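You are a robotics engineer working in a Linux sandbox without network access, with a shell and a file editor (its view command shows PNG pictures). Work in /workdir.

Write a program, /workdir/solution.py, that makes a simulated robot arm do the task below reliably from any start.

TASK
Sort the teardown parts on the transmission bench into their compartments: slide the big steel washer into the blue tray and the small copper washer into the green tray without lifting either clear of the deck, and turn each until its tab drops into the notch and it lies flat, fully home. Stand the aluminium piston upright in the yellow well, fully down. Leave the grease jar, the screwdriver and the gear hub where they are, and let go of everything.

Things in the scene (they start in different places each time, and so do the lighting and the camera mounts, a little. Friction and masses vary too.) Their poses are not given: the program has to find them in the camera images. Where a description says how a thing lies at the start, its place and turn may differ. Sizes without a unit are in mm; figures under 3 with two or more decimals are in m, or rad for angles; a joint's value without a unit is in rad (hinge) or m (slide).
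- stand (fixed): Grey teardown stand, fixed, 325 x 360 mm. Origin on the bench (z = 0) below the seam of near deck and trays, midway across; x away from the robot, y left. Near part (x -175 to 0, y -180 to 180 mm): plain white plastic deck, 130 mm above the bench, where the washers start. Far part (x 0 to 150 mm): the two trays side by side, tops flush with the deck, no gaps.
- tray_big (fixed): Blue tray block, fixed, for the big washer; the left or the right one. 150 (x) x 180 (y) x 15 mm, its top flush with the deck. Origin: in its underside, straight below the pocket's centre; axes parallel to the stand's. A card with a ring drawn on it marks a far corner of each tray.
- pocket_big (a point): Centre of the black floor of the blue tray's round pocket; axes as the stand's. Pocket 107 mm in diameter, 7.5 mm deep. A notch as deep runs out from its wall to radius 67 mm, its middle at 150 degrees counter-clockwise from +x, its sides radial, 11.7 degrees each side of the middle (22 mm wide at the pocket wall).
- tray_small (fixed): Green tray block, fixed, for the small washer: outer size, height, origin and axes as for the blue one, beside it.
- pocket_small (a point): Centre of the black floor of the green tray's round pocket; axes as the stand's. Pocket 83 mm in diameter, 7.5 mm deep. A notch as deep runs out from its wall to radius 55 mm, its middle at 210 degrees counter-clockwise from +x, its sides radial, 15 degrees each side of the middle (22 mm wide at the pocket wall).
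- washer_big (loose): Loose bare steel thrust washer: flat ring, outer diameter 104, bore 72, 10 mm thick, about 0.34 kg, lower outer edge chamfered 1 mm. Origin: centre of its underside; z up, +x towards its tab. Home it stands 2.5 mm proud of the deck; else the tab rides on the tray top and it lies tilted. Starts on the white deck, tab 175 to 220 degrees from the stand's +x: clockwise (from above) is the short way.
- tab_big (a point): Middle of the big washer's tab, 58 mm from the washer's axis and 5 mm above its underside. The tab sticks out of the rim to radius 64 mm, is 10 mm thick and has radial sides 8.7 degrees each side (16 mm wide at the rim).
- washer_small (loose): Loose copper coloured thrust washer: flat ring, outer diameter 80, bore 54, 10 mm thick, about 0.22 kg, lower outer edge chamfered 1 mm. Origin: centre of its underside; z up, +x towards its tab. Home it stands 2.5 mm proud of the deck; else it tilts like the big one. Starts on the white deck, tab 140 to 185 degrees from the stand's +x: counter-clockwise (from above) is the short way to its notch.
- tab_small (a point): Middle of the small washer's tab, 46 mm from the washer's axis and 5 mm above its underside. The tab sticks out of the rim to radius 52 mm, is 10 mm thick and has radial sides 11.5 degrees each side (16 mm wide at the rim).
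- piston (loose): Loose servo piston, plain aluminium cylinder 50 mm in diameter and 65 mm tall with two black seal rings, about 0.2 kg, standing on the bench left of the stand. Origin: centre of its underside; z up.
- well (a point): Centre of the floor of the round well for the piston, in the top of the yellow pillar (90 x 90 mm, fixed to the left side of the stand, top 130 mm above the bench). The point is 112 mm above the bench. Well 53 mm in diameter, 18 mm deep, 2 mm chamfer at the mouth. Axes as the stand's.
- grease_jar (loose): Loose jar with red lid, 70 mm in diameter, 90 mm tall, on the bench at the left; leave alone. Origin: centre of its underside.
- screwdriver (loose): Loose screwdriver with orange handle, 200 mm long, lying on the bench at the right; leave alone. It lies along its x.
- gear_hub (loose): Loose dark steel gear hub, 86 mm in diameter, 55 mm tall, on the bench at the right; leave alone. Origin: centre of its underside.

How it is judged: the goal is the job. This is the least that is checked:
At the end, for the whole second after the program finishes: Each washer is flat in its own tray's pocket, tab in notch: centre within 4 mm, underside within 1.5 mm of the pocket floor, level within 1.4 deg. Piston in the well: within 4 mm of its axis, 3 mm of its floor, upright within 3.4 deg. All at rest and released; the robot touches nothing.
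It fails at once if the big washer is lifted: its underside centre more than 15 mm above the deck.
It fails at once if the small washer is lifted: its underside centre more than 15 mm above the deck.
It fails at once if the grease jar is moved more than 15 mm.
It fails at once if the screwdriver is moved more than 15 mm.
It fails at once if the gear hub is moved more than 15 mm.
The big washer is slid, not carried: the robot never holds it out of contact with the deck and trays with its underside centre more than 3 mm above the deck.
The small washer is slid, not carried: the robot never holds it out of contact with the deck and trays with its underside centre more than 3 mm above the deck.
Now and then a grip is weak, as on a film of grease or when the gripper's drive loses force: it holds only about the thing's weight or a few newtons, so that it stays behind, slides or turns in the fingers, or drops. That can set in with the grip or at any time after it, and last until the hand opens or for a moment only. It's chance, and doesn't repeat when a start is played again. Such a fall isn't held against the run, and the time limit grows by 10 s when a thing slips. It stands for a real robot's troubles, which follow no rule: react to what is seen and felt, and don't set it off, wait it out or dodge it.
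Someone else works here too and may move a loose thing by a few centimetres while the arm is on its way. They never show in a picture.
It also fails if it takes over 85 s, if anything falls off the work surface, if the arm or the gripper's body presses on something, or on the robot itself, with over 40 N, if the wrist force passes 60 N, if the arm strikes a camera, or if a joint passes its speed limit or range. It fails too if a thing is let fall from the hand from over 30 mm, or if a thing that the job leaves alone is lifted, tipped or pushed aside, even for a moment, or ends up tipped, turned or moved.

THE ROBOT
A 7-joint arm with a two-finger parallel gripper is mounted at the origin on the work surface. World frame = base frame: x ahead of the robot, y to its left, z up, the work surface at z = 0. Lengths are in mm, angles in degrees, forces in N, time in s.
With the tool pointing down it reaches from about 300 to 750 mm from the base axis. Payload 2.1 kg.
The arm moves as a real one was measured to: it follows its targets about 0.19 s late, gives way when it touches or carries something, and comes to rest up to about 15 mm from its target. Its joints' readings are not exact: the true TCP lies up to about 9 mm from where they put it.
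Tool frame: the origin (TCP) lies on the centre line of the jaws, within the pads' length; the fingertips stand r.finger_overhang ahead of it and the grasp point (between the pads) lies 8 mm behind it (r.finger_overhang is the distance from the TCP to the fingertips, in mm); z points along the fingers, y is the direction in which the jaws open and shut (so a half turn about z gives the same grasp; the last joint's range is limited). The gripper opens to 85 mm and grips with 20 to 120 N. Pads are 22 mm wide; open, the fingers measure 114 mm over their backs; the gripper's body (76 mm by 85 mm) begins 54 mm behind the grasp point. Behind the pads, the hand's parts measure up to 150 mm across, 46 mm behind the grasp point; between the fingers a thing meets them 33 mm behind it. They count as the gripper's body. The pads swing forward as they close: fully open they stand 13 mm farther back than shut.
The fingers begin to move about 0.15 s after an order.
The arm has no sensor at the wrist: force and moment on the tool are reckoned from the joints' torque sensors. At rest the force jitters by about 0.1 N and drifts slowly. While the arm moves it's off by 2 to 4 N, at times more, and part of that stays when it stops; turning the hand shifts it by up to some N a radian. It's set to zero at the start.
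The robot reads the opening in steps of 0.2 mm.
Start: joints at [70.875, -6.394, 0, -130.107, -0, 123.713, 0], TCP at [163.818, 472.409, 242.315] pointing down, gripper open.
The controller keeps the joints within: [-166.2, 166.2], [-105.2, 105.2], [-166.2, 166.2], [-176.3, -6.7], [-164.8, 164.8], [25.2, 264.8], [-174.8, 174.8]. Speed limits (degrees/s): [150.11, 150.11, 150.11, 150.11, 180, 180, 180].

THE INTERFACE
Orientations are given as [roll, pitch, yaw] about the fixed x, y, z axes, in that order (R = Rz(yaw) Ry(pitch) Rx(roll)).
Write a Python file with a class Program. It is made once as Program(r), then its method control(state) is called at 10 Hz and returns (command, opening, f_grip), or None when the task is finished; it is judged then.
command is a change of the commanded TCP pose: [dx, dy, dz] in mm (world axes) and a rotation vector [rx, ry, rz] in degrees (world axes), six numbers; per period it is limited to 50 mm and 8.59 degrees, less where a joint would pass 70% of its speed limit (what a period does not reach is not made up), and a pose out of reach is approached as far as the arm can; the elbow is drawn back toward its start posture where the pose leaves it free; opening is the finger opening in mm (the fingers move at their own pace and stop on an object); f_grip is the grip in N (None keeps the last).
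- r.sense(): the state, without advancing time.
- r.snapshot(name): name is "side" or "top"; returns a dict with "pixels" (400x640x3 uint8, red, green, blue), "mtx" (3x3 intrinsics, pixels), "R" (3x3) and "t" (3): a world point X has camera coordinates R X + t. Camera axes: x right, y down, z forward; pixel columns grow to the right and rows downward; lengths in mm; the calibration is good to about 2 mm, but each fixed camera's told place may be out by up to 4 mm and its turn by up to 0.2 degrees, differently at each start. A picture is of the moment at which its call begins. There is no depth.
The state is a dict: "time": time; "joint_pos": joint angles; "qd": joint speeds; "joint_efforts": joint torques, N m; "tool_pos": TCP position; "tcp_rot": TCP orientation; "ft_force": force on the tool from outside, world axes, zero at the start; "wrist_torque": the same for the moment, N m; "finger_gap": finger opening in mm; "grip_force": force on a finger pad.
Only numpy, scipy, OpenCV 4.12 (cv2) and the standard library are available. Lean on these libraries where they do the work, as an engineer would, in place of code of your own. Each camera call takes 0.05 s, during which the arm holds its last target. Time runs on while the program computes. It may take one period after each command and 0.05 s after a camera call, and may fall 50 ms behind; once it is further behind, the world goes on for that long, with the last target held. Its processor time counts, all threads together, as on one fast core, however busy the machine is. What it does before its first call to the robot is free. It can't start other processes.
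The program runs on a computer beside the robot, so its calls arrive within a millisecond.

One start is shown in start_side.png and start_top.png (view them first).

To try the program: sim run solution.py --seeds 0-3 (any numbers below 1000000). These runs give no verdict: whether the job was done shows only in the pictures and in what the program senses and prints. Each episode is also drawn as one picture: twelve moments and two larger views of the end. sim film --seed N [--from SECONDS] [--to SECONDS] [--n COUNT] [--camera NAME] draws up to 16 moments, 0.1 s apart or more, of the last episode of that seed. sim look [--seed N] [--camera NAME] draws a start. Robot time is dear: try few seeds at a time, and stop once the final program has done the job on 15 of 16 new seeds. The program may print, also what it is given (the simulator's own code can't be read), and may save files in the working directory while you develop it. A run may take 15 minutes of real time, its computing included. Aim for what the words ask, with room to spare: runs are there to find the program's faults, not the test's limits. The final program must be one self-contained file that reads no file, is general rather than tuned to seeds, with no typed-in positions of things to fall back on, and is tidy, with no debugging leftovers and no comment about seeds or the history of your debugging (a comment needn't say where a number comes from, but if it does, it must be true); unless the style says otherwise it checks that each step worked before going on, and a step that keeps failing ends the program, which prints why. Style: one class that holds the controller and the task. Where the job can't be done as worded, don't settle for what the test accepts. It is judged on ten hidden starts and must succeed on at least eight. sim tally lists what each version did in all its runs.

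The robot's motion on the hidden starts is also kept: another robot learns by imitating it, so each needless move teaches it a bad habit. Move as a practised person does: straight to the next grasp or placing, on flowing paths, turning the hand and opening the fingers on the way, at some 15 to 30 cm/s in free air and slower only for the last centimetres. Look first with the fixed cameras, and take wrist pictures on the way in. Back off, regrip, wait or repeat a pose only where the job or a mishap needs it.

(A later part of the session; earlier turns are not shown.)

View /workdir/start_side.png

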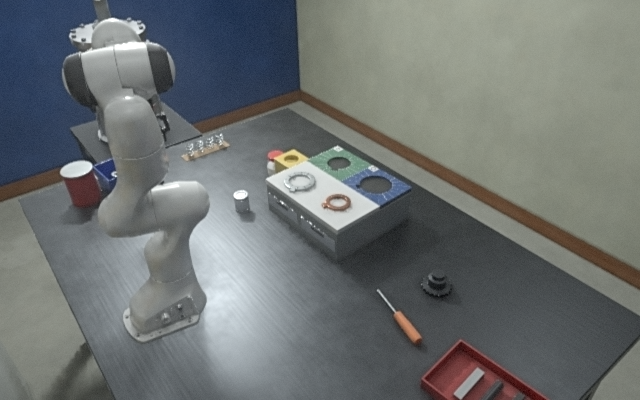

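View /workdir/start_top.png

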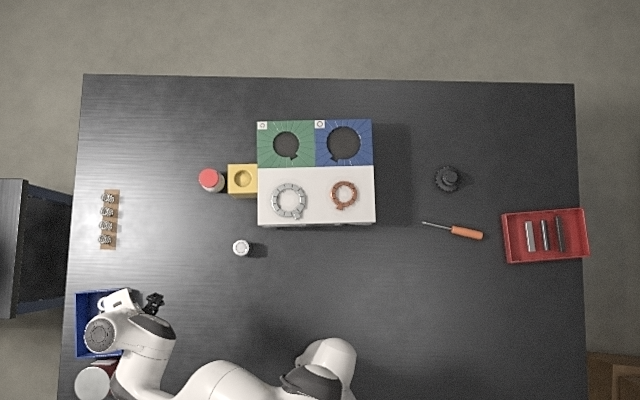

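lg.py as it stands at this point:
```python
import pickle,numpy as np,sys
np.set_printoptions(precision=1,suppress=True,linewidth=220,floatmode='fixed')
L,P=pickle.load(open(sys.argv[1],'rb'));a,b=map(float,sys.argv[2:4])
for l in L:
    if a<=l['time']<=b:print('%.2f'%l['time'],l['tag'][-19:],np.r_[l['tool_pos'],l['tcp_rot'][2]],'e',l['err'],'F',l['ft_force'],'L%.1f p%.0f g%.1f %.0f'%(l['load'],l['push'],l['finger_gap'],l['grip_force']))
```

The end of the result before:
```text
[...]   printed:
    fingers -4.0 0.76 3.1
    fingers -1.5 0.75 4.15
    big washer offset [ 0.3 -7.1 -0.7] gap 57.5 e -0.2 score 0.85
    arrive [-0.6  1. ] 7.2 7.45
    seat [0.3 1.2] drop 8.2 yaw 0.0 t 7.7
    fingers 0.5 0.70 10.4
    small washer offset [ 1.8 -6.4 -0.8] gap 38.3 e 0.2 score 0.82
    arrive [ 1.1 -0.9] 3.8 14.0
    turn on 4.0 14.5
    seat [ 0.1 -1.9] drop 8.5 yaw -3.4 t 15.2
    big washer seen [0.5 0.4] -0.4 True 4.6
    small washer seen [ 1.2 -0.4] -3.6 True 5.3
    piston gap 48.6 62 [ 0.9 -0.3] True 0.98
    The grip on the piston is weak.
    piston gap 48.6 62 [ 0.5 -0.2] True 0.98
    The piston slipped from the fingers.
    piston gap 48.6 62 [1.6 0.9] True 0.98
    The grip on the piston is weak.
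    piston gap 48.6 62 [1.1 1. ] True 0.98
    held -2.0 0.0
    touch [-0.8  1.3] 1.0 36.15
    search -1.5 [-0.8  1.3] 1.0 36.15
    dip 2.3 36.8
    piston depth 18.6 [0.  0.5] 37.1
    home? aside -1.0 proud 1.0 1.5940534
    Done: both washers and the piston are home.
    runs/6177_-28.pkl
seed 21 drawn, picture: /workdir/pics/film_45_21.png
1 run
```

```bash
cd /workdir && python3 lg.py runs/6177_-28.pkl 19.8 24.2 | cut -c1-150; python3 lg.py runs/6177_-28.pkl 29.5 33;python3 lg.py runs/6177_-28.pkl 13.3 15.3
```

```text
19.80 take_pist/lower_unt [365.5 388.5  60.4 -34.7] e [-0.3  1.0 -4.3  0.1  0.1  0.1] F [ 1.3 -0.8  1.3] L0.4 p0 g85.1 0
19.90 take_pist/lower_unt [365.1 388.0  52.1 -34.7] e [ 0.2  1.5 -2.9  0.2 -0.0  0.1] F [ 0.8 -1.1  0.2] L-0.4 p0 g85.1 0
20.00 pist/fingers_s/wait [364.4 387.5  45.2 -34.7] e [ 0.8  1.9 -0.8  0.2 -0.2  0.1] F [ 0.7 -0.6  0.6] L-0.1 p0 g85.1 0
20.15 pist/fingers_s/wait [364.1 387.1  40.9 -34.8] e [ 1.2  2.4  2.1  0.2 -0.2  0.2] F [-0.1 -1.2  0.6] L-0.1 p0 g85.1 0
20.25 pist/fingers_s/wait [364.4 387.1  41.0 -34.8] e [ 0.8  2.4  2.0  0.3 -0.2  0.2] F [-0.3 -1.4  0.8] L0.1 p0 g79.5 0
20.35 take_pist/fingers_s [365.1 387.5  41.4 -34.7] e [ 0.2  1.9  1.6  0.2 -0.1  0.2] F [-0.3 -1.8 -0.1] L-0.7 p0 g65.8 0
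20.45 take_pist/fingers_s [365.6 388.2  41.9 -34.7] e [-0.4  1.2  1.1  0.2  0.0  0.1] F [-0.2 -1.6  0.1] L-0.6 p0 g51.1 0
20.55 take_pist/fingers_s [366.4 389.0  43.3 -34.7] e [-1.1  0.4 -0.2  0.1  0.2  0.1] F [ 0.5 -1.1 -1.9] L-2.6 p0 g48.6 62
20.65 _pis/take_pist/wait [366.2 389.1  43.1 -34.8] e [-0.9  0.3 -0.1  0.1  0.1  0.2] F [ 0.3 -1.3 -2.5] L-3.2 p0 g48.6 62
20.75 _pis/take_pist/wait [366.0 389.2  43.1 -35.0] e [-0.8  0.3 -0.0  0.1  0.1  0.4] F [ 0.2 -1.7 -2.1] L-2.7 p0 g48.9 49
20.85 _pis/take_pist/wait [365.9 389.2  43.0 -35.0] e [-0.7  0.3  0.0  0.1  0.0  0.4] F [ 0.5 -1.5 -0.5] L-1.2 p0 g49.7 13
20.95 _pis/take_pist/wait [366.0 389.5  43.5 -34.9] e [-0.7 -0.1 -0.5 -0.1 -0.0  0.4] F [ 0.8 -1.5 -0.8] L-1.5 p0 g49.7 15
21.05 _pis/take_pist/wait [366.2 389.5  43.8 -34.9] e [-0.9 -0.1 -0.8 -0.0  0.0  0.3] F [ 0.3 -1.0  1.2] L0.5 p0 g49.7 13
21.15 _pis/take_pist/wait [366.1 389.5  43.6 -34.8] e [-0.8 -0.1 -0.6  0.1  0.1  0.2] F [ 0.9 -0.9  1.5] L0.8 p0 g49.7 13
21.25 _pis/take_pist/wait [366.0 389.5  43.5 -34.7] e [-0.7 -0.1 -0.5  0.2  0.2  0.1] F [ 1.7 -0.5  1.2] L0.6 p0 g49.7 13
21.35 pist/fingers_s/wait [366.3 389.8  44.3 -34.7] e [-1.0 -0.4 -1.3  0.1  0.2  0.1] F [ 0.5 -0.5 -1.6] L-2.3 p0 g48.6 62
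21.45 pist/fingers_s/wait [365.7 389.5  43.9 -34.7] e [-0.4 -0.1 -0.9  0.0  0.1  0.1] F [-0.4 -0.8 -0.3] L-1.0 p0 g48.6 62
21.55 pist/fingers_s/wait [365.7 389.4  43.8 -34.7] e [-0.4  0.1 -0.8 -0.0 -0.0  0.2] F [-0.2 -0.8  0.3] L-0.4 p0 g54.4 0
21.65 pist/fingers_s/wait [366.0 389.0  43.7 -34.7] e [-0.7  0.4 -0.7  0.0 -0.0  0.1] F [-0.1 -0.4  0.7] L0.0 p0 g64.8 0
21.75 take_pist/fingers_s [365.9 389.0  43.6 -34.7] e [-0.7  0.4 -0.6  0.1  0.1  0.1] F [-0.4 -0.8  0.4] L-0.3 p0 g65.0 0
21.85 pist/fingers_s/wait [365.5 389.4  43.6 -34.6] e [-0.2  0.1 -0.5  0.2  0.1 -0.0] F [-0.3 -1.0  0.6] L-0.1 p0 g65.0 0
22.00 pist/fingers_s/wait [364.9 389.9  43.5 -34.6] e [ 0.4 -0.4 -0.5  0.1  0.1  0.0] F [ 0.3 -0.8  0.1] L-0.6 p0 g65.0 0
22.10 pist/fingers_s/wait [364.9 389.9  43.5 -34.7] e [ 0.4 -0.4 -0.5  0.1  0.0  0.1] F [ 0.8 -1.1  0.2] L-0.5 p0 g59.2 0
22.20 take_pist/fingers_s [365.5 389.9  44.3 -34.7] e [-0.2 -0.5 -1.2 -0.1 -0.0  0.1] F [ 0.6 -0.4 -1.3] L-2.0 p0 g48.6 62
22.30 _pis/take_pist/wait [365.8 389.2  43.9 -34.7] e [-0.5  0.2 -0.9  0.0 -0.0  0.1] F [ 0.2 -1.2 -3.1] L-3.7 p0 g48.6 62
22.40 _pis/take_pist/wait [365.8 389.0  43.8 -34.6] e [-0.5  0.4 -0.7  0.1  0.0  0.1] F [-0.2 -2.4  2.3] L1.6 p0 g48.6 63
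22.50 _pis/take_pist/wait [365.8 389.0  43.8 -34.6] e [-0.5  0.4 -0.8  0.1  0.1  0.0] F [ 0.7 -1.7 -0.1] L-0.7 p0 g48.6 63
22.60 _pis/insert_pi/wait [365.6 389.4  44.0 -34.7] e [-0.2  0.0 -0.2  0.0  0.0  0.1] F [-0.3 -0.9 -3.2] L-3.9 p0 g48.6 62
22.70 _pis/insert_pi/wait [365.8 390.3  46.6 -34.7] e [-0.4 -0.9  2.7 -0.2 -0.0  0.1] F [ 0.7 -0.8 -2.9] L-3.6 p0 g48.6 62
22.80 _pis/insert_pi/wait [366.1 390.5  55.8 -34.7] e [-0.7 -1.1  6.6 -0.3 -0.2  0.1] F [ 0.1 -1.2 -1.2] L-1.9 p0 g51.8 0
22.90 _pis/insert_pi/wait [367.6 391.1  75.3 -34.7] e [-2.2 -1.6  7.6 -0.3 -0.1  0.1] F [-0.8 -1.5 -1.6] L-2.3 p0 g52.0 0
23.00 _pis/insert_pi/wait [369.6 391.8 103.1 -34.7] e [-4.2 -2.3  5.0 -0.3  0.1  0.1] F [ 0.4 -1.1 -1.3] L-2.0 p0 g52.0 0
23.10 _pis/insert_pi/wait [370.8 392.4 134.4 -34.8] e [-5.5 -2.8 -0.3 -0.3  0.3  0.2] F [ 0.9 -0.8  0.4] L-0.3 p0 g46.2 0
23.20 _pis/find_agai/wait [370.9 392.7 164.1 -34.7] e [-5.5 -3.1 -4.5 -0.3  0.4  0.2] F [ 0.7 -1.4  0.5] L-0.2 p0 g31.3 0
23.30 _pis/find_agai/wait [370.5 392.0 187.4 -34.7] e [-4.8 -2.5 -6.5 -0.4  0.6  0.1] F [ 1.2 -1.1  0.9] L0.3 p0 g16.1 0
23.40 _pis/find_agai/wait [371.8 388.9 201.6 -34.7] e [-4.0 -0.8 -6.8 -0.4  0.7  0.1] F [-0.1 -0.2  0.7] L0.0 p0 g14.7 0
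23.50 _pis/find_agai/wait [376.7 383.2 208.5 -34.6] e [-3.3  1.1 -6.2 -0.3  0.6  0.0] F [-1.0 -1.0  0.4] L-0.2 p0 g29.4 0
23.60 _pis/find_agai/wait [386.0 375.3 212.6 -34.6] e [-2.3  2.0 -3.1 -0.1  0.5 -0.0] F [-0.5 -0.1 -0.5] L-1.2 p0 g44.5 0
23.70 _pis/find_agai/wait [400.0 364.6 216.9 -34.6] e [-1.4  2.7 -0.2 -0.0  0.4 -0.0] F [-1.3  0.1  1.0] L0.3 p0 g59.2 0
23.80 _pis/find_agai/wait [418.8 351.6 219.8 -34.6] e [-1.3  2.9 -0.6 -0.0  0.5  0.0] F [-0.2  0.1  0.0] L-0.6 p0 g73.5 0
23.90 _pis/find_agai/wait [440.1 336.9 220.9 -34.7] e [-1.6  3.4 -1.7 -0.1  0.4  0.1] F [-0.2 -0.3  0.2] L-0.5 p0 g84.7 0
24.00 _pis/find_agai/wait [462.2 321.5 220.9 -34.8] e [-2.0  4.2 -1.7 -0.1  0.3  0.2] F [-0.6 -0.5  0.3] L-0.3 p0 g85.1 0
24.10 _pis/find_agai/wait [483.8 306.3 220.2 -34.8] e [-2.1  4.9 -1.0 -0.1  0.3  0.2] F [ 0.1 -0.6  0.6] L-0.0 p0 g85.1 0
24.20 _pis/find_agai/wait [504.9 291.6 219.6 -34.8] e [-1.6  5.0 -0.4 -0.1  0.2  0.2] F [-0.3 -1.1 -0.3] L-1.0 p0 g85.1 0
29.55 take_pist/lower_unt [358.4 393.3  86.4 -34.8] e [ 1.6  1.8  2.2  0.2 -0.1  0.2] F [-0.1 -1.5  0.4] L0.0 p0 g85.1 0
29.70 take_pist/lower_unt [358.2 392.9  73.8 -34.8] e [ 1.7  2.1  4.9  0.4 -0.2  0.2] F [ 0.7 -0.6 -1.3] L-1.2 p0 g85.1 0
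29.80 take_pist/lower_unt [358.2 392.9  72.4 -34.8] e [ 1.7  2.2  4.7  0.4 -0.2  0.2] F [ 0.9 -1.2 -0.1] L0.0 p0 g85.1 0
29.90 take_pist/lower_unt [358.9 393.7  72.7 -34.7] e [ 1.0  1.4  2.5  0.2 -0.1  0.1] F [-0.2 -1.0  0.4] L0.4 p0 g85.1 0
30.00 take_pist/lower_unt [359.7 394.5  71.6 -34.7] e [ 0.2  0.5 -1.6  0.1  0.1  0.1] F [ 0.4 -0.5  1.1] L0.8 p0 g85.1 0
30.10 take_pist/lower_unt [360.1 394.9  67.5 -34.7] e [-0.2  0.1 -4.3 -0.0  0.2  0.1] F [-0.1 -0.8  0.3] L-0.1 p0 g85.1 0
30.20 take_pist/lower_unt [360.1 394.8  60.5 -34.6] e [-0.2  0.2 -4.3  0.0  0.2  0.1] F [ 0.1 -0.4  1.6] L0.9 p0 g85.1 0
30.30 take_pist/lower_unt [359.8 394.2  52.3 -34.6] e [ 0.2  0.8 -2.9  0.1  0.1  0.0] F [ 0.5 -0.8  0.2] L-0.4 p0 g85.1 0
30.40 pist/fingers_s/wait [359.2 393.5  45.2 -34.6] e [ 0.7  1.5 -0.7  0.2  0.0  0.0] F [-0.6 -1.2  0.1] L-0.5 p0 g85.1 0
30.55 pist/fingers_s/wait [358.6 392.8  40.6 -34.6] e [ 1.3  2.2  2.5  0.4 -0.1  0.0] F [ 1.1 -1.2  1.1] L0.5 p0 g85.1 0
30.65 pist/fingers_s/wait [359.1 393.2  40.9 -34.6] e [ 0.9  1.7  2.2  0.3 -0.0  0.0] F [ 0.2 -1.4  0.8] L0.3 p0 g79.5 0
30.75 take_pist/fingers_s [360.2 394.5  42.0 -34.6] e [-0.3  0.5  1.1  0.2  0.1  0.0] F [ 0.6 -1.3  0.0] L-0.5 p0 g65.8 0
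30.85 take_pist/fingers_s [361.1 395.4  42.8 -34.6] e [-1.2 -0.5  0.3  0.1  0.2  0.0] F [-0.5 -2.9 -1.3] L-1.9 p0 g51.1 0
30.95 take_pist/fingers_s [361.7 396.0  44.1 -34.6] e [-1.7 -1.1 -1.0 -0.0  0.3  0.0] F [ 1.3 -1.7 -2.6] L-3.2 p0 g48.6 62
31.05 _pis/take_pist/wait [361.6 395.9  44.0 -34.6] e [-1.6 -0.9 -0.8 -0.0  0.2  0.0] F [ 1.4 -2.1 -2.5] L-3.1 p0 g48.6 62
31.15 _pis/take_pist/wait [361.5 395.8  43.9 -34.6] e [-1.5 -0.9  0.0 -0.0  0.2  0.0] F [ 1.3 -2.1 -2.3] L-2.9 p0 g49.3 29
31.25 _pis/take_pist/wait [361.3 395.8  43.8 -34.6] e [-1.4 -0.8  0.1 -0.0  0.2  0.0] F [ 1.4 -1.9 -2.4] L-2.9 p0 g49.5 20
31.35 _pis/take_pist/wait [361.2 395.9  43.8 -34.6] e [-1.3 -0.9  0.1 -0.0  0.2  0.0] F [ 1.2 -1.3 -2.1] L-2.7 p0 g49.5 19
31.45 _pis/take_pist/wait [361.2 395.9  43.8 -34.6] e [-1.3 -0.9  0.1 -0.0  0.2  0.0] F [ 1.1 -1.3 -1.7] L-2.3 p0 g49.5 19
31.55 _pis/take_pist/wait [361.2 395.9  43.8 -34.6] e [-1.3 -0.9  0.1 -0.0  0.2  0.0] F [ 1.0 -1.4 -1.9] L-2.5 p0 g49.5 19
31.65 pist/fingers_s/wait [361.2 395.9  43.8 -34.6] e [-1.3 -0.9  0.1 -0.0  0.2  0.0] F [ 0.9 -1.5 -1.9] L-2.5 p0 g49.5 19
31.75 pist/fingers_s/wait [361.2 395.9  43.8 -34.6] e [-1.3 -0.9  0.1 -0.0  0.2  0.0] F [ 1.0 -1.6 -1.7] L-2.3 p0 g49.5 19
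31.85 pist/fingers_s/wait [361.2 395.9  43.8 -34.6] e [-1.2 -0.9  0.1 -0.0  0.2  0.0] F [ 0.7 -1.7 -0.3] L-0.9 p0 g55.3 0
31.95 pist/fingers_s/wait [361.1 396.0  43.8 -34.6] e [-1.1 -1.0  0.1 -0.0  0.2  0.0] F [ 0.4 -1.7 -0.5] L-1.0 p0 g65.0 0
32.05 take_pist/fingers_s [361.0 396.1  43.8 -34.6] e [-1.0 -1.1  0.1 -0.0  0.2 -0.0] F [ 0.5 -1.9 -0.8] L-1.4 p0 g65.0 0
32.15 pist/fingers_s/wait [360.9 396.1  43.8 -34.6] e [-1.0 -1.1  0.1 -0.0  0.2 -0.0] F [ 0.6 -1.7 -0.3] L-0.9 p0 g65.0 0
32.30 pist/fingers_s/wait [361.0 396.1  43.8 -34.6] e [-1.0 -1.1  0.1 -0.1  0.2  0.0] F [ 0.6 -1.9 -0.1] L-0.7 p0 g65.0 0
32.40 pist/fingers_s/wait [361.0 396.0  43.8 -34.6] e [-1.1 -1.1  0.1 -0.1  0.2  0.0] F [ 0.6 -1.8 -0.1] L-0.7 p0 g59.2 0
32.50 take_pist/fingers_s [361.3 396.2  44.6 -34.6] e [-1.3 -1.3 -0.7 -0.1  0.2  0.0] F [ 0.5 -1.3 -1.0] L-1.6 p0 g48.6 62
32.60 _pis/take_pist/wait [361.0 396.0  44.6 -34.6] e [-1.1 -1.0 -0.7 -0.1  0.2  0.0] F [ 0.8 -1.9 -2.2] L-2.7 p0 g48.6 62
32.70 _pis/take_pist/wait [360.5 395.5  44.1 -34.6] e [-0.5 -0.5 -0.2 -0.0  0.1  0.0] F [ 0.8 -1.6  1.4] L0.9 p0 g48.6 63
32.80 _pis/take_pist/wait [360.5 395.5  44.1 -34.6] e [-0.6 -0.5 -0.2 -0.0  0.1  0.0] F [ 1.1 -1.3  0.4] L-0.1 p0 g48.6 63
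32.90 _pis/insert_pi/wait [360.4 395.4  44.4 -34.6] e [-0.5 -0.4  0.4 -0.0  0.1  0.0] F [ 1.1 -1.2 -2.0] L-2.6 p0 g48.6 62
33.00 _pis/insert_pi/wait [359.9 394.9  47.3 -34.6] e [ 0.0  0.1  2.9  0.1 -0.0  0.0] F [ 0.4 -0.6 -3.4] L-4.0 p0 g48.6 62
13.30 wash/slide_was/wait [ 676.7 -101.3  143.4   14.3] e [ 0.2 -1.5  0.0 -0.1 -0.0  0.4] F [-1.1  2.1  5.8] L5.6 p12 g38.5 30
13.40 wash/slide_was/wait [ 680.0 -105.2  143.3   15.3] e [-0.4 -1.4  0.0 -0.1 -0.1  0.3] F [-0.9  3.2  6.6] L6.4 p11 g38.5 30
13.50 wash/slide_was/wait [ 681.9 -107.4  143.3   15.9] e [-0.9 -1.2  0.0 -0.2 -0.1  0.2] F [-1.5  2.1  5.4] L5.2 p11 g38.5 30
13.60 wash/slide_was/wait [ 683.0 -108.6  143.3   16.2] e [-1.1 -1.1  0.0 -0.1  0.0  0.0] F [-0.1  1.6  6.3] L6.1 p11 g38.5 30
13.70 wash/slide_was/wait [ 682.9 -109.6  141.3   16.3] e [-0.2 -1.2  0.0 -0.2 -0.1 -0.1] F [1.5 0.3 2.4] L2.2 p10 g38.5 31
13.80 wash/slide_was/wait [ 682.9 -110.5  139.8   16.4] e [ 0.6 -1.4  0.0 -0.2 -0.2 -0.2] F [-2.0  1.4  5.5] L5.3 p8 g38.5 36
13.90 wash/slide_was/wait [ 682.9 -110.6  139.8   16.4] e [ 1.1 -2.0  0.0 -0.2 -0.2 -0.2] F [-2.8  0.9  5.7] L5.5 p8 g38.5 35
14.00 /turn_on/shove/wait [ 682.9 -110.6  139.8   16.4] e [ 0.0  0.0  0.0 -0.2 -0.2  0.0] F [-2.8  0.9  5.9] L5.6 p8 g38.5 35
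14.10 /turn_on/shove/wait [ 682.9 -110.6  139.8   16.4] e [ 0.0 -0.0  0.0 -0.2 -0.2  0.0] F [-2.6  0.8  5.8] L5.6 p9 g38.5 35
14.20 /turn_on/shove/wait [ 682.7 -110.4  139.6   16.4] e [ 0.1 -0.1  0.0 -0.2 -0.2 -0.0] F [-1.1 -0.2  6.6] L6.4 p9 g38.5 36
14.30 /turn_on/shove/wait [ 682.7 -110.4  139.6   16.4] e [ 0.2 -0.1  0.0 -0.2 -0.2 -0.0] F [-1.3 -0.2  6.5] L6.3 p9 g38.5 36
14.40 /turn_on/shove/wait [ 682.7 -110.4  139.6   16.4] e [ 0.2 -0.1  0.0 -0.2 -0.2 -0.0] F [-1.4 -0.2  6.7] L6.5 p10 g38.5 36
14.50 de_was/turn_on/wait [ 682.7 -110.4  139.6   16.4] e [ 0.2 -0.1  0.0 -0.2 -0.2 -0.0] F [-1.3 -0.1  6.6] L6.4 p10 g38.5 36
14.60 de_was/turn_on/wait [ 682.7 -110.4  139.6   16.4] e [ 0.2 -0.1  0.0 -0.2 -0.2 -0.0] F [-1.3 -0.1  6.6] L6.4 p10 g38.5 36
14.70 de_was/turn_on/wait [ 682.7 -110.4  139.5   16.4] e [ 0.2 -0.2  0.0 -0.2 -0.2 -0.0] F [-1.5 -0.1  6.8] L6.6 p11 g38.5 36
14.80 de_was/turn_on/wait [ 682.5 -110.4  139.3   16.0] e [ 0.3 -0.2  0.0 -0.2 -0.2  0.2] F [-2.3 -0.7  7.3] L7.1 p11 g38.5 36
14.90 de_was/turn_on/wait [ 681.9 -110.8  138.7   15.0] e [ 1.0  0.2  0.0 -0.2 -0.3  0.2] F [-1.6 -1.5  3.2] L3.0 p11 g38.5 34
15.00 wash/slide_was/wait [ 681.1 -110.9  135.1   13.8] e [ 0.0  0.0  0.0 -0.1 -0.2  0.0] F [-1.9  0.1 11.8] L11.6 p7 g38.5 33
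15.10 wash/slide_was/wait [ 681.9 -111.5  135.2   12.8] e [-0.8  0.6  0.0 -0.1  0.0  0.9] F [-0.8 -0.9  3.8] L3.5 p8 g38.5 30
15.20 at_wash/let_go/wait [ 681.8 -111.5  135.1   12.9] e [ 0.0  0.0  0.0 -0.1  0.0 -0.0] F [-1.0 -1.0  5.5] L5.3 p0 g38.5 31
15.30 at_wash/let_go/wait [ 681.8 -111.4  135.1   13.1] e [ 0.1 -0.1  0.0 -0.0  0.1 -0.2] F [ 0.8 -1.1  4.2] L4.0 p0 g38.5 31
```

```bash
cd /workdir && cp solution.py sol_dev.py && sed -i '/# DEV/d' solution.py && python3 -m pyflakes solution.py; awk 'length>120{print FILENAME": "FNR}' solution.py; wc -l solution.py; sed -n 108,475p solution.py
```

```text
solution.py: 712
928 solution.py

def progress(elapsed, duration, ramp):
    """Share of a stroke done: even speed between two cosine ramps."""
    def ramped(t):
        t = max(t, 0.0)
        return (t - ramp / np.pi * np.sin(np.pi * t / ramp)) / 2 if t < ramp else t - ramp / 2
    return (ramped(elapsed) - ramped(elapsed - duration + ramp)) / (duration - ramp)


def pointing_down(yaw):
    return Rotation.from_euler("xyz", [180, 0, yaw], degrees=True)


class Program:
    def __init__(self, r):
        self.r = r
        self.bias = np.zeros(10)        # errors of the seven joint readings and of the pictures' x, y, z
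        self.doubt = np.diag([0.35] * 7 + [3.0, 3.0, 1.0]) ** 2
        self.calibrated = False
        self.read(r.sense())

        self.base = self.hand.copy()    # the plan is this pose plus all strokes
        self.strokes = []
        self.sent = (self.hand[:3].copy(), self.rotation)
        self.trim = np.zeros(6)
        self.pressure = None            # force to press down with, in place of holding a height
        self.free_force = 0.0           # vertical force reading with nothing touched
        self.opening, self.grip = WIDE, 30.0
        self.clear_z = CLEAR_Z

        self.stand_in = {"top": np.zeros(3), "side": np.zeros(3)}   # x, y, turn as each camera has it
        self.stand = np.zeros(3)
        washer = dict(height=WASHER_HEIGHT, level=DECK_Z + WASHER_HEIGHT, felt_home=False)
        self.washers = [
            SimpleNamespace(name="big washer", bore=36.0, rim=52.0, notch=150.0, tab_range=(165, 230),
                            grip_gap=57.5, copper=False, **washer),
            SimpleNamespace(name="small washer", bore=27.0, rim=40.0, notch=210.0, tab_range=(130, 195),
                            grip_gap=38.0, copper=True, **washer)]
        self.piston = SimpleNamespace(name="piston", rim=PISTON_RADIUS, height=PISTON_HEIGHT)
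        self.steps = self.task()

    def control(self, state):
        self.read(state)
        try:
            next(self.steps)
        except StopIteration:
            return None
        except RuntimeError as reason:
            print(f"Stopped: {reason}.")
            return None
        return self.servo(), self.opening, self.grip

    # ------------------------------------------------------------------ the task
    # Steps are generators that yield once a period. Those that can fail return what went wrong.

    def task(self):
        self.survey()
        for washer in self.washers:
            yield from self.seat_washer(washer)
        yield from self.place_piston()
        for washer in self.washers:
            yield from self.confirm_washer(washer)
        print("Done: both washers and the piston are home.")

    def seat_washer(self, washer):
        for _ in range(TRIES):
            fault = (yield from self.take_washer(washer)) or (yield from self.slide_washer(washer))
            yield from self.let_go(NARROW)
            if not fault:
                return
            print(f"The {washer.name} {fault}.")
            yield from self.find_again(washer)
            if washer.home:
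                return
        raise RuntimeError(f"the {washer.name} {fault}, after {TRIES} tries")

    def confirm_washer(self, washer):
        """A washer that was felt to drop must also be seen at home."""
        for tries_left in range(TRIES, -1, -1):
            if not washer.home:
                yield from self.find_again(washer)
            if washer.home:
                return
            if tries_left:
                print(f"The {washer.name} is not home.")
                yield from self.seat_washer(washer)
        raise RuntimeError(f"the {washer.name} does not stay home")

    def take_washer(self, washer):
        """Put the shut fingers in the bore and spread them."""
        self.opening = NARROW
        side = yield from self.approach(washer, lambda: self.facing_yaw(washer.xy), self.tip_at(washer.top + 14))
        on_deck = washer.xy[0] < -washer.rim
        gauge = on_deck and not self.calibrated
        if gauge:
            self.sight_fingers(side, 1.5)
        self.move(xy=self.to_robot(washer.xy), duration=0.5)

        grip_z = self.tip_at(washer.top - PAD_BITE + 0.5, washer.grip_gap)
        touched = yield from self.lower_until_touch(self.tip_at(DECK_Z - 14) if gauge else grip_z, TOUCH_SPEED)
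        if touched and self.hand[2] > self.tip_at(washer.top - (0 if gauge else 3)):
            return "was met from above"
        if gauge:
            if not touched:
                return "has no deck under it"
            self.correct((0, 0, 1), self.hand[2] - self.tip_at(DECK_Z), 0.4)
            self.move(z=grip_z, duration=0.3)
        self.opening, self.grip = WIDE, 30.0
        if on_deck:
            self.sight_fingers(self.look("side"), 0.8)
        yield from self.fingers_settled()
        if not -17 < self.gap - washer.grip_gap < 5:
            return "is not on the fingers"

        # The jaws centre the washer along their line only; across it, friction leaves it where it was.
        jaw = heading(self.hand[3] + 90)
        if on_deck and self.follow(washer, self.look("side"), 24.0):
            centred = self.gap > washer.grip_gap - 3
            self.correct((*jaw, 0), (self.hand[:2] - self.to_robot(washer.xy)) @ jaw, 1.0 if centred else 2.0)
            self.calibrated = True
        washer.in_hand = (self.to_robot(washer.xy) - self.hand[:2]) @ heading(self.hand[3])
        return None

    def slide_washer(self, washer):
        """Slide and turn the washer, lightly pressed down, until it is felt to drop."""
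        def depth():
            bite = min(PAD_BITE + max(washer.grip_gap - self.gap, 0) / 2, WASHER_HEIGHT)
            return self.tip_at(washer.level - bite, self.gap) - self.hand[2]

        def dropped():
            return depth() > POCKET_DEPTH - 1.5
        self.press(5.0)
        washer.tab_range = (0, 0)
        twist = wrap(washer.notch - washer.angle)
        yaw = self.hand[3] + twist
        goal = self.to_robot(washer.pocket) - washer.in_hand * heading(yaw)
        course = bearing(goal - self.hand[:2])
        self.move(xy=goal - heading(course), yaw=yaw, speed=SLIDE_SPEED, ramp=0.8,
                  bow=turn(self.stand[2]) @ self.detour(washer))
        if np.linalg.norm(washer.pocket - washer.xy) > 30:
            # The last millimetres are slow and aim past the centre, where the pocket's wall stops the washer.
            self.move(xy=goal + 4 * heading(course), duration=0.7, delay=self.time_left() - 0.3)
            yield from self.wait(self.time_left() - 0.9)
            washer.level -= depth()
        washer.xy = washer.pocket
        yield from self.wait(self.time_left() + 0.1, dropped)

        yield from self.feel_around(depth, lambda: depth() > 2, course + 90, level=0.0, dip=1.2, force=10.0)
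        self.relax()
        if depth() > 1.2 and not dropped():
            yield from self.turn_on(depth, dropped, np.sign(twist))
        yield from self.wait(0.2)
        washer.felt_home = dropped()
        if not washer.felt_home:
            return "did not drop into its pocket"
        for axis in range(2):
            self.correct(np.eye(3)[axis], self.hand[axis] - goal[axis], 1.5)
        washer.angle = washer.notch
        return None

    def turn_on(self, depth, dropped, sense):
        """Turn a washer that lies tilted in its pocket a little back, then on, until its tab drops."""
        def caught():
            return depth() > level + 1.5 or abs(self.hand[3] - self.planned(self.now - LAG)[3]) > 4
        for angle in (-5, 35):
            if (yield from self.shove(dropped, 8.0)):
                return
            level = depth()
            self.move(yaw=self.hand[3] + sense * angle, duration=0.3 + abs(angle) / 18, ramp=0.25)
            yield from self.wait(self.time_left() + LAG, caught)
        yield from self.shove(dropped, 8.0)

    def detour(self, washer):
        """Sideways bow of the slide that keeps the washer off the other one and the other pocket."""
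        other = next(w for w in self.washers if w is not washer)
        share = np.linspace(0, 1, 30)[:, None]
        way = washer.pocket - washer.xy
        across = heading(bearing(way) + 90)
        tab = washer.rim * heading(washer.angle + share[:, 0] * wrap(washer.notch - washer.angle))
        other_tab = other.xy + other.rim * heading(other.angle)

        def cost(bow):
            path = washer.xy + share * way + 4 * share * (1 - share) * bow * across
            room = min(np.linalg.norm(mine - its, axis=1).min() - my_radius - its_radius
                       for mine, my_radius in ((path, washer.rim), (path + tab, TAB_LENGTH))
                       for its, its_radius in ((other.xy, other.rim), (other_tab, TAB_LENGTH)))
            room = min(room, np.linalg.norm(path - other.pocket, axis=1).min() - other.rim - 15)
            return abs(bow) + 10 * max(12 - room, 0)
        return min(np.arange(-60, 61, 3.0), key=cost) * across

    def place_piston(self):
        for _ in range(TRIES):
            fault = (yield from self.take_piston()) or (yield from self.insert_piston())
            self.clear_z = PISTON_CLEAR_Z
            yield from self.let_go(WIDE)
            if not fault:
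                yield from self.wait(self.time_left() + LAG)
                if self.piston_stands_home(self.look("side")):
                    return
                fault = "is not seen in its well"
            print(f"The piston {fault}.")
            yield from self.find_again(self.piston)
            if self.piston.home:
                return
        raise RuntimeError(f"the piston {fault}, after {TRIES} tries")

    def take_piston(self):
        """Grip the piston from above and start to lift it."""
        piston = self.piston
        self.opening = WIDE
        yield from self.approach(piston, self.piston_yaw, self.tip_at(piston.top + 15, WIDE))
        if (yield from self.lower_until_touch(piston.top - PISTON_GRASP_DEPTH, 70.0 if piston.seen else 45.0)):
            return "was met from above"
        for _ in range(TRIES):
            # Closing to just under its width cannot flick the piston away if it stands off to one side.
            self.opening, self.grip = 2 * PISTON_RADIUS - 4, 60.0
            self.check_washers()
            yield from self.fingers_settled()
            if self.gap < self.opening + 0.8:
                return "is not between the fingers"
            self.opening = 0.0
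            piston.hang = self.hand[2] - (piston.top - PISTON_HEIGHT)
            self.move(z=DECK_Z + piston.hang + 28, ramp=0.5)
            if not (yield from self.wait(0.3, lambda: self.state["grip_force"] < self.grip / 2)):
                return None
            print("The grip on the piston is weak.")
            self.hold([2])
            yield from self.wait(0.5)
            self.opening = 2 * PISTON_RADIUS + 15
            yield from self.fingers_settled()
        return "cannot be held firmly"

    def check_washers(self):
        """While the arm is off the stand, see whether the washers lie home."""
        top = self.look("top")
        for washer in self.washers:
            if not washer.home and self.in_sight(washer):
                self.find_washer(washer, top)

    def insert_piston(self):
        """Carry the piston to the well. Let go on the rim it would tip over, so it is held until it is in."""
        piston = self.piston

        def lost():
            return self.gap < 2 * PISTON_RADIUS - 8
        self.move(xy=self.to_robot(self.well), yaw=self.facing_yaw(self.well), delay=max(self.time_left() - 0.4, 0))
        self.move(z=DECK_Z + piston.hang + 10, duration=0.6, delay=self.time_left() - 0.5)
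        for tries_left in reversed(range(TRIES)):
            if (yield from self.wait(self.time_left(), lost)):
                return "slipped from the fingers"
            yield from self.aim_piston()
            entered = yield from self.lower_piston()
            if lost():
                return "slipped from the fingers"
            # Fingers that slide down a piston stuck on the rim feel the same as a piston going in.
            if entered and (not tries_left or self.sight_piston(self.look("side"), self.well, WELL_Z)[1] < 11):
                piston.xy = self.well
                return None
            print("The piston did not enter its well.")
            self.relax()
            self.press(None)
            self.move(z=self.hand[2] + 12, duration=0.6)
        raise RuntimeError(f"the piston did not enter its well, after {TRIES} tries")

    def aim_piston(self):
        """See how the piston sits in the fingers and bring it over the well's mouth."""
        piston = self.piston
        aside, above = self.sight_piston(self.look("side"), self.to_stand(self.hand[:2]), self.hand[2] - piston.hang)
        slip = above if abs(above) > 6.5 else 0.0
        piston.hang -= slip
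        self.move(xy=self.to_robot(self.well) - aside * heading(self.facing_yaw(self.well)),
                  z=DECK_Z + piston.hang + 10, duration=0.4)
        yield from self.wait(min(np.hypot(aside, slip) / 15, 0.6))

    def lower_piston(self):
        """Lower the piston to the well's floor, feeling for the mouth if it meets the rim."""
        def depth():
            return DECK_Z + self.piston.hang - self.hand[2]

        def entered():
            return depth() > 7

        def bottomed():
            return depth() > WELL_DEPTH - 1.5
        yield from self.lower_until_touch(WELL_Z + self.piston.hang - 5, TOUCH_SPEED, 7.0)
        if not bottomed():
            if not entered():
                self.press(8.0)
                aside, _ = self.sight_piston(self.look("side"), self.well, DECK_Z)
                first = self.facing_yaw(self.well) + 90 + np.clip(45 * aside, -90, 90)
                yield from self.feel_around(depth, entered, first, level=depth(), dip=0.5, force=18.0)
            if entered():
                yield from self.shove(bottomed, 10.0)
        return entered()

    def piston_yaw(self):
        """Yaw that keeps the open hand clear of the stand, pillar and jar with the least turning."""
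        outline = np.array([(x, y) for x in (-20, 20) for y in np.linspace(-75, 75, 7)])
        preferred = self.facing_yaw(self.well)
        if self.piston.top > DECK_Z:
            # It leans in the well's mouth: jaws that close along the lean set it upright.
            return preferred + wrap(bearing(self.piston.xy - self.well) + self.stand[2] + 90 - preferred, 180)

        def cost(yaw):
            points = self.piston.xy + outline @ turn(yaw - self.stand[2]).T
            room = min(box_distance(points, STAND_BOX).min(), box_distance(points, self.pillar).min(),
                       np.linalg.norm(points - self.jar, axis=1).min() - JAR_RADIUS)
            return abs(yaw - preferred) + 10 * max(30 - room, 0)
        return min(preferred + np.arange(-70, 111, 5.0), key=cost)

    def facing_yaw(self, xy):
        """Yaw at which the jaws work along the side camera's line of sight."""
        return bearing(xy - self.cameras["side"].eye[:2]) + self.stand[2] - 90

    def approach(self, thing, yaw, z):
        """Fly to just above a thing, watching whether it stays put. Returns the last view of it."""
        self.move(xy=self.to_robot(thing.xy), yaw=yaw())
        if self.goal()[2] > self.clear_z + 5:
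            self.move(z=self.clear_z, duration=max(self.time_left() - 0.3, 0.6))
        self.move(z=z, delay=max(self.time_left() - 0.55, 0.3))
        while True:
            yield from self.wait(self.time_left() - 0.1 if self.time_left() < 0.8 else 0.5)
            before = thing.xy
            view = self.look("top" if self.in_sight(thing) else "side")
            thing.seen = self.find(thing, view) if view.name == "top" else self.follow(thing, view, 60.0, 0.08)
            if np.linalg.norm(thing.xy - before) > 6:
                self.move(xy=self.to_robot(thing.xy), yaw=yaw(), ramp=0.5)
            else:
                thing.xy = before
            if self.time_left() < 0.2:
                return view

    def let_go(self, opening):
        """Release, and start to rise as soon as the fingers are off. In flight, fly on without a jolt."""
        self.opening = opening
        if self.time_left() > 0.5 and not self.pressure:
            self.strokes = [stroke for stroke in self.strokes if stroke.start < self.now]
            return
        self.relax()
        self.press(None)
        yield from self.wait(0.2)
        self.move(z=max(self.clear_z, self.hand[2] + 45), ramp=0.5)
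        yield from self.wait(self.time_left() - 0.35)

    def find_again(self, thing):
        """Swing the arm out of the top camera's way and find a thing afresh."""
        self.move(z=max(self.goal()[2], PISTON_CLEAR_Z))
        swing = min(bearing(self.to_robot(thing.xy)) + 26, 70.0)
        self.move(xy=500 * heading(swing), yaw=max(self.goal()[3], swing - 120), delay=max(self.time_left() - 0.3, 0))
        yield from self.wait(self.time_left() + LAG)
        if not self.find(thing, self.look("top")):
            raise RuntimeError(f"the {thing.name} is not to be seen" + (" upright" if thing is self.piston else ""))
        side = self.look("side")
        self.memorise(thing, side)
        if thing is self.piston:
            thing.home = thing.home and self.piston_stands_home(side)

    # ------------------------------------------------------------------ moving and feeling

    def read(self, state):
        """Take in the state: the arm's frames and Jacobian, and the corrected pose of the hand."""
        self.state, self.now, self.gap = state, state["time"], state["finger_gap"]
        self.rotation = Rotation.from_euler("xyz", state["tcp_rot"], degrees=True)
        frame, frames = np.eye(4), []
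        for (a, d, alpha), angle in zip(LINKS, state["joint_pos"]):
            twist, spin = np.eye(4), np.eye(4)
            twist[1:3, 1:3], twist[0, 3] = turn(alpha), a
            spin[:2, :2], spin[2, 3] = turn(angle), d
```

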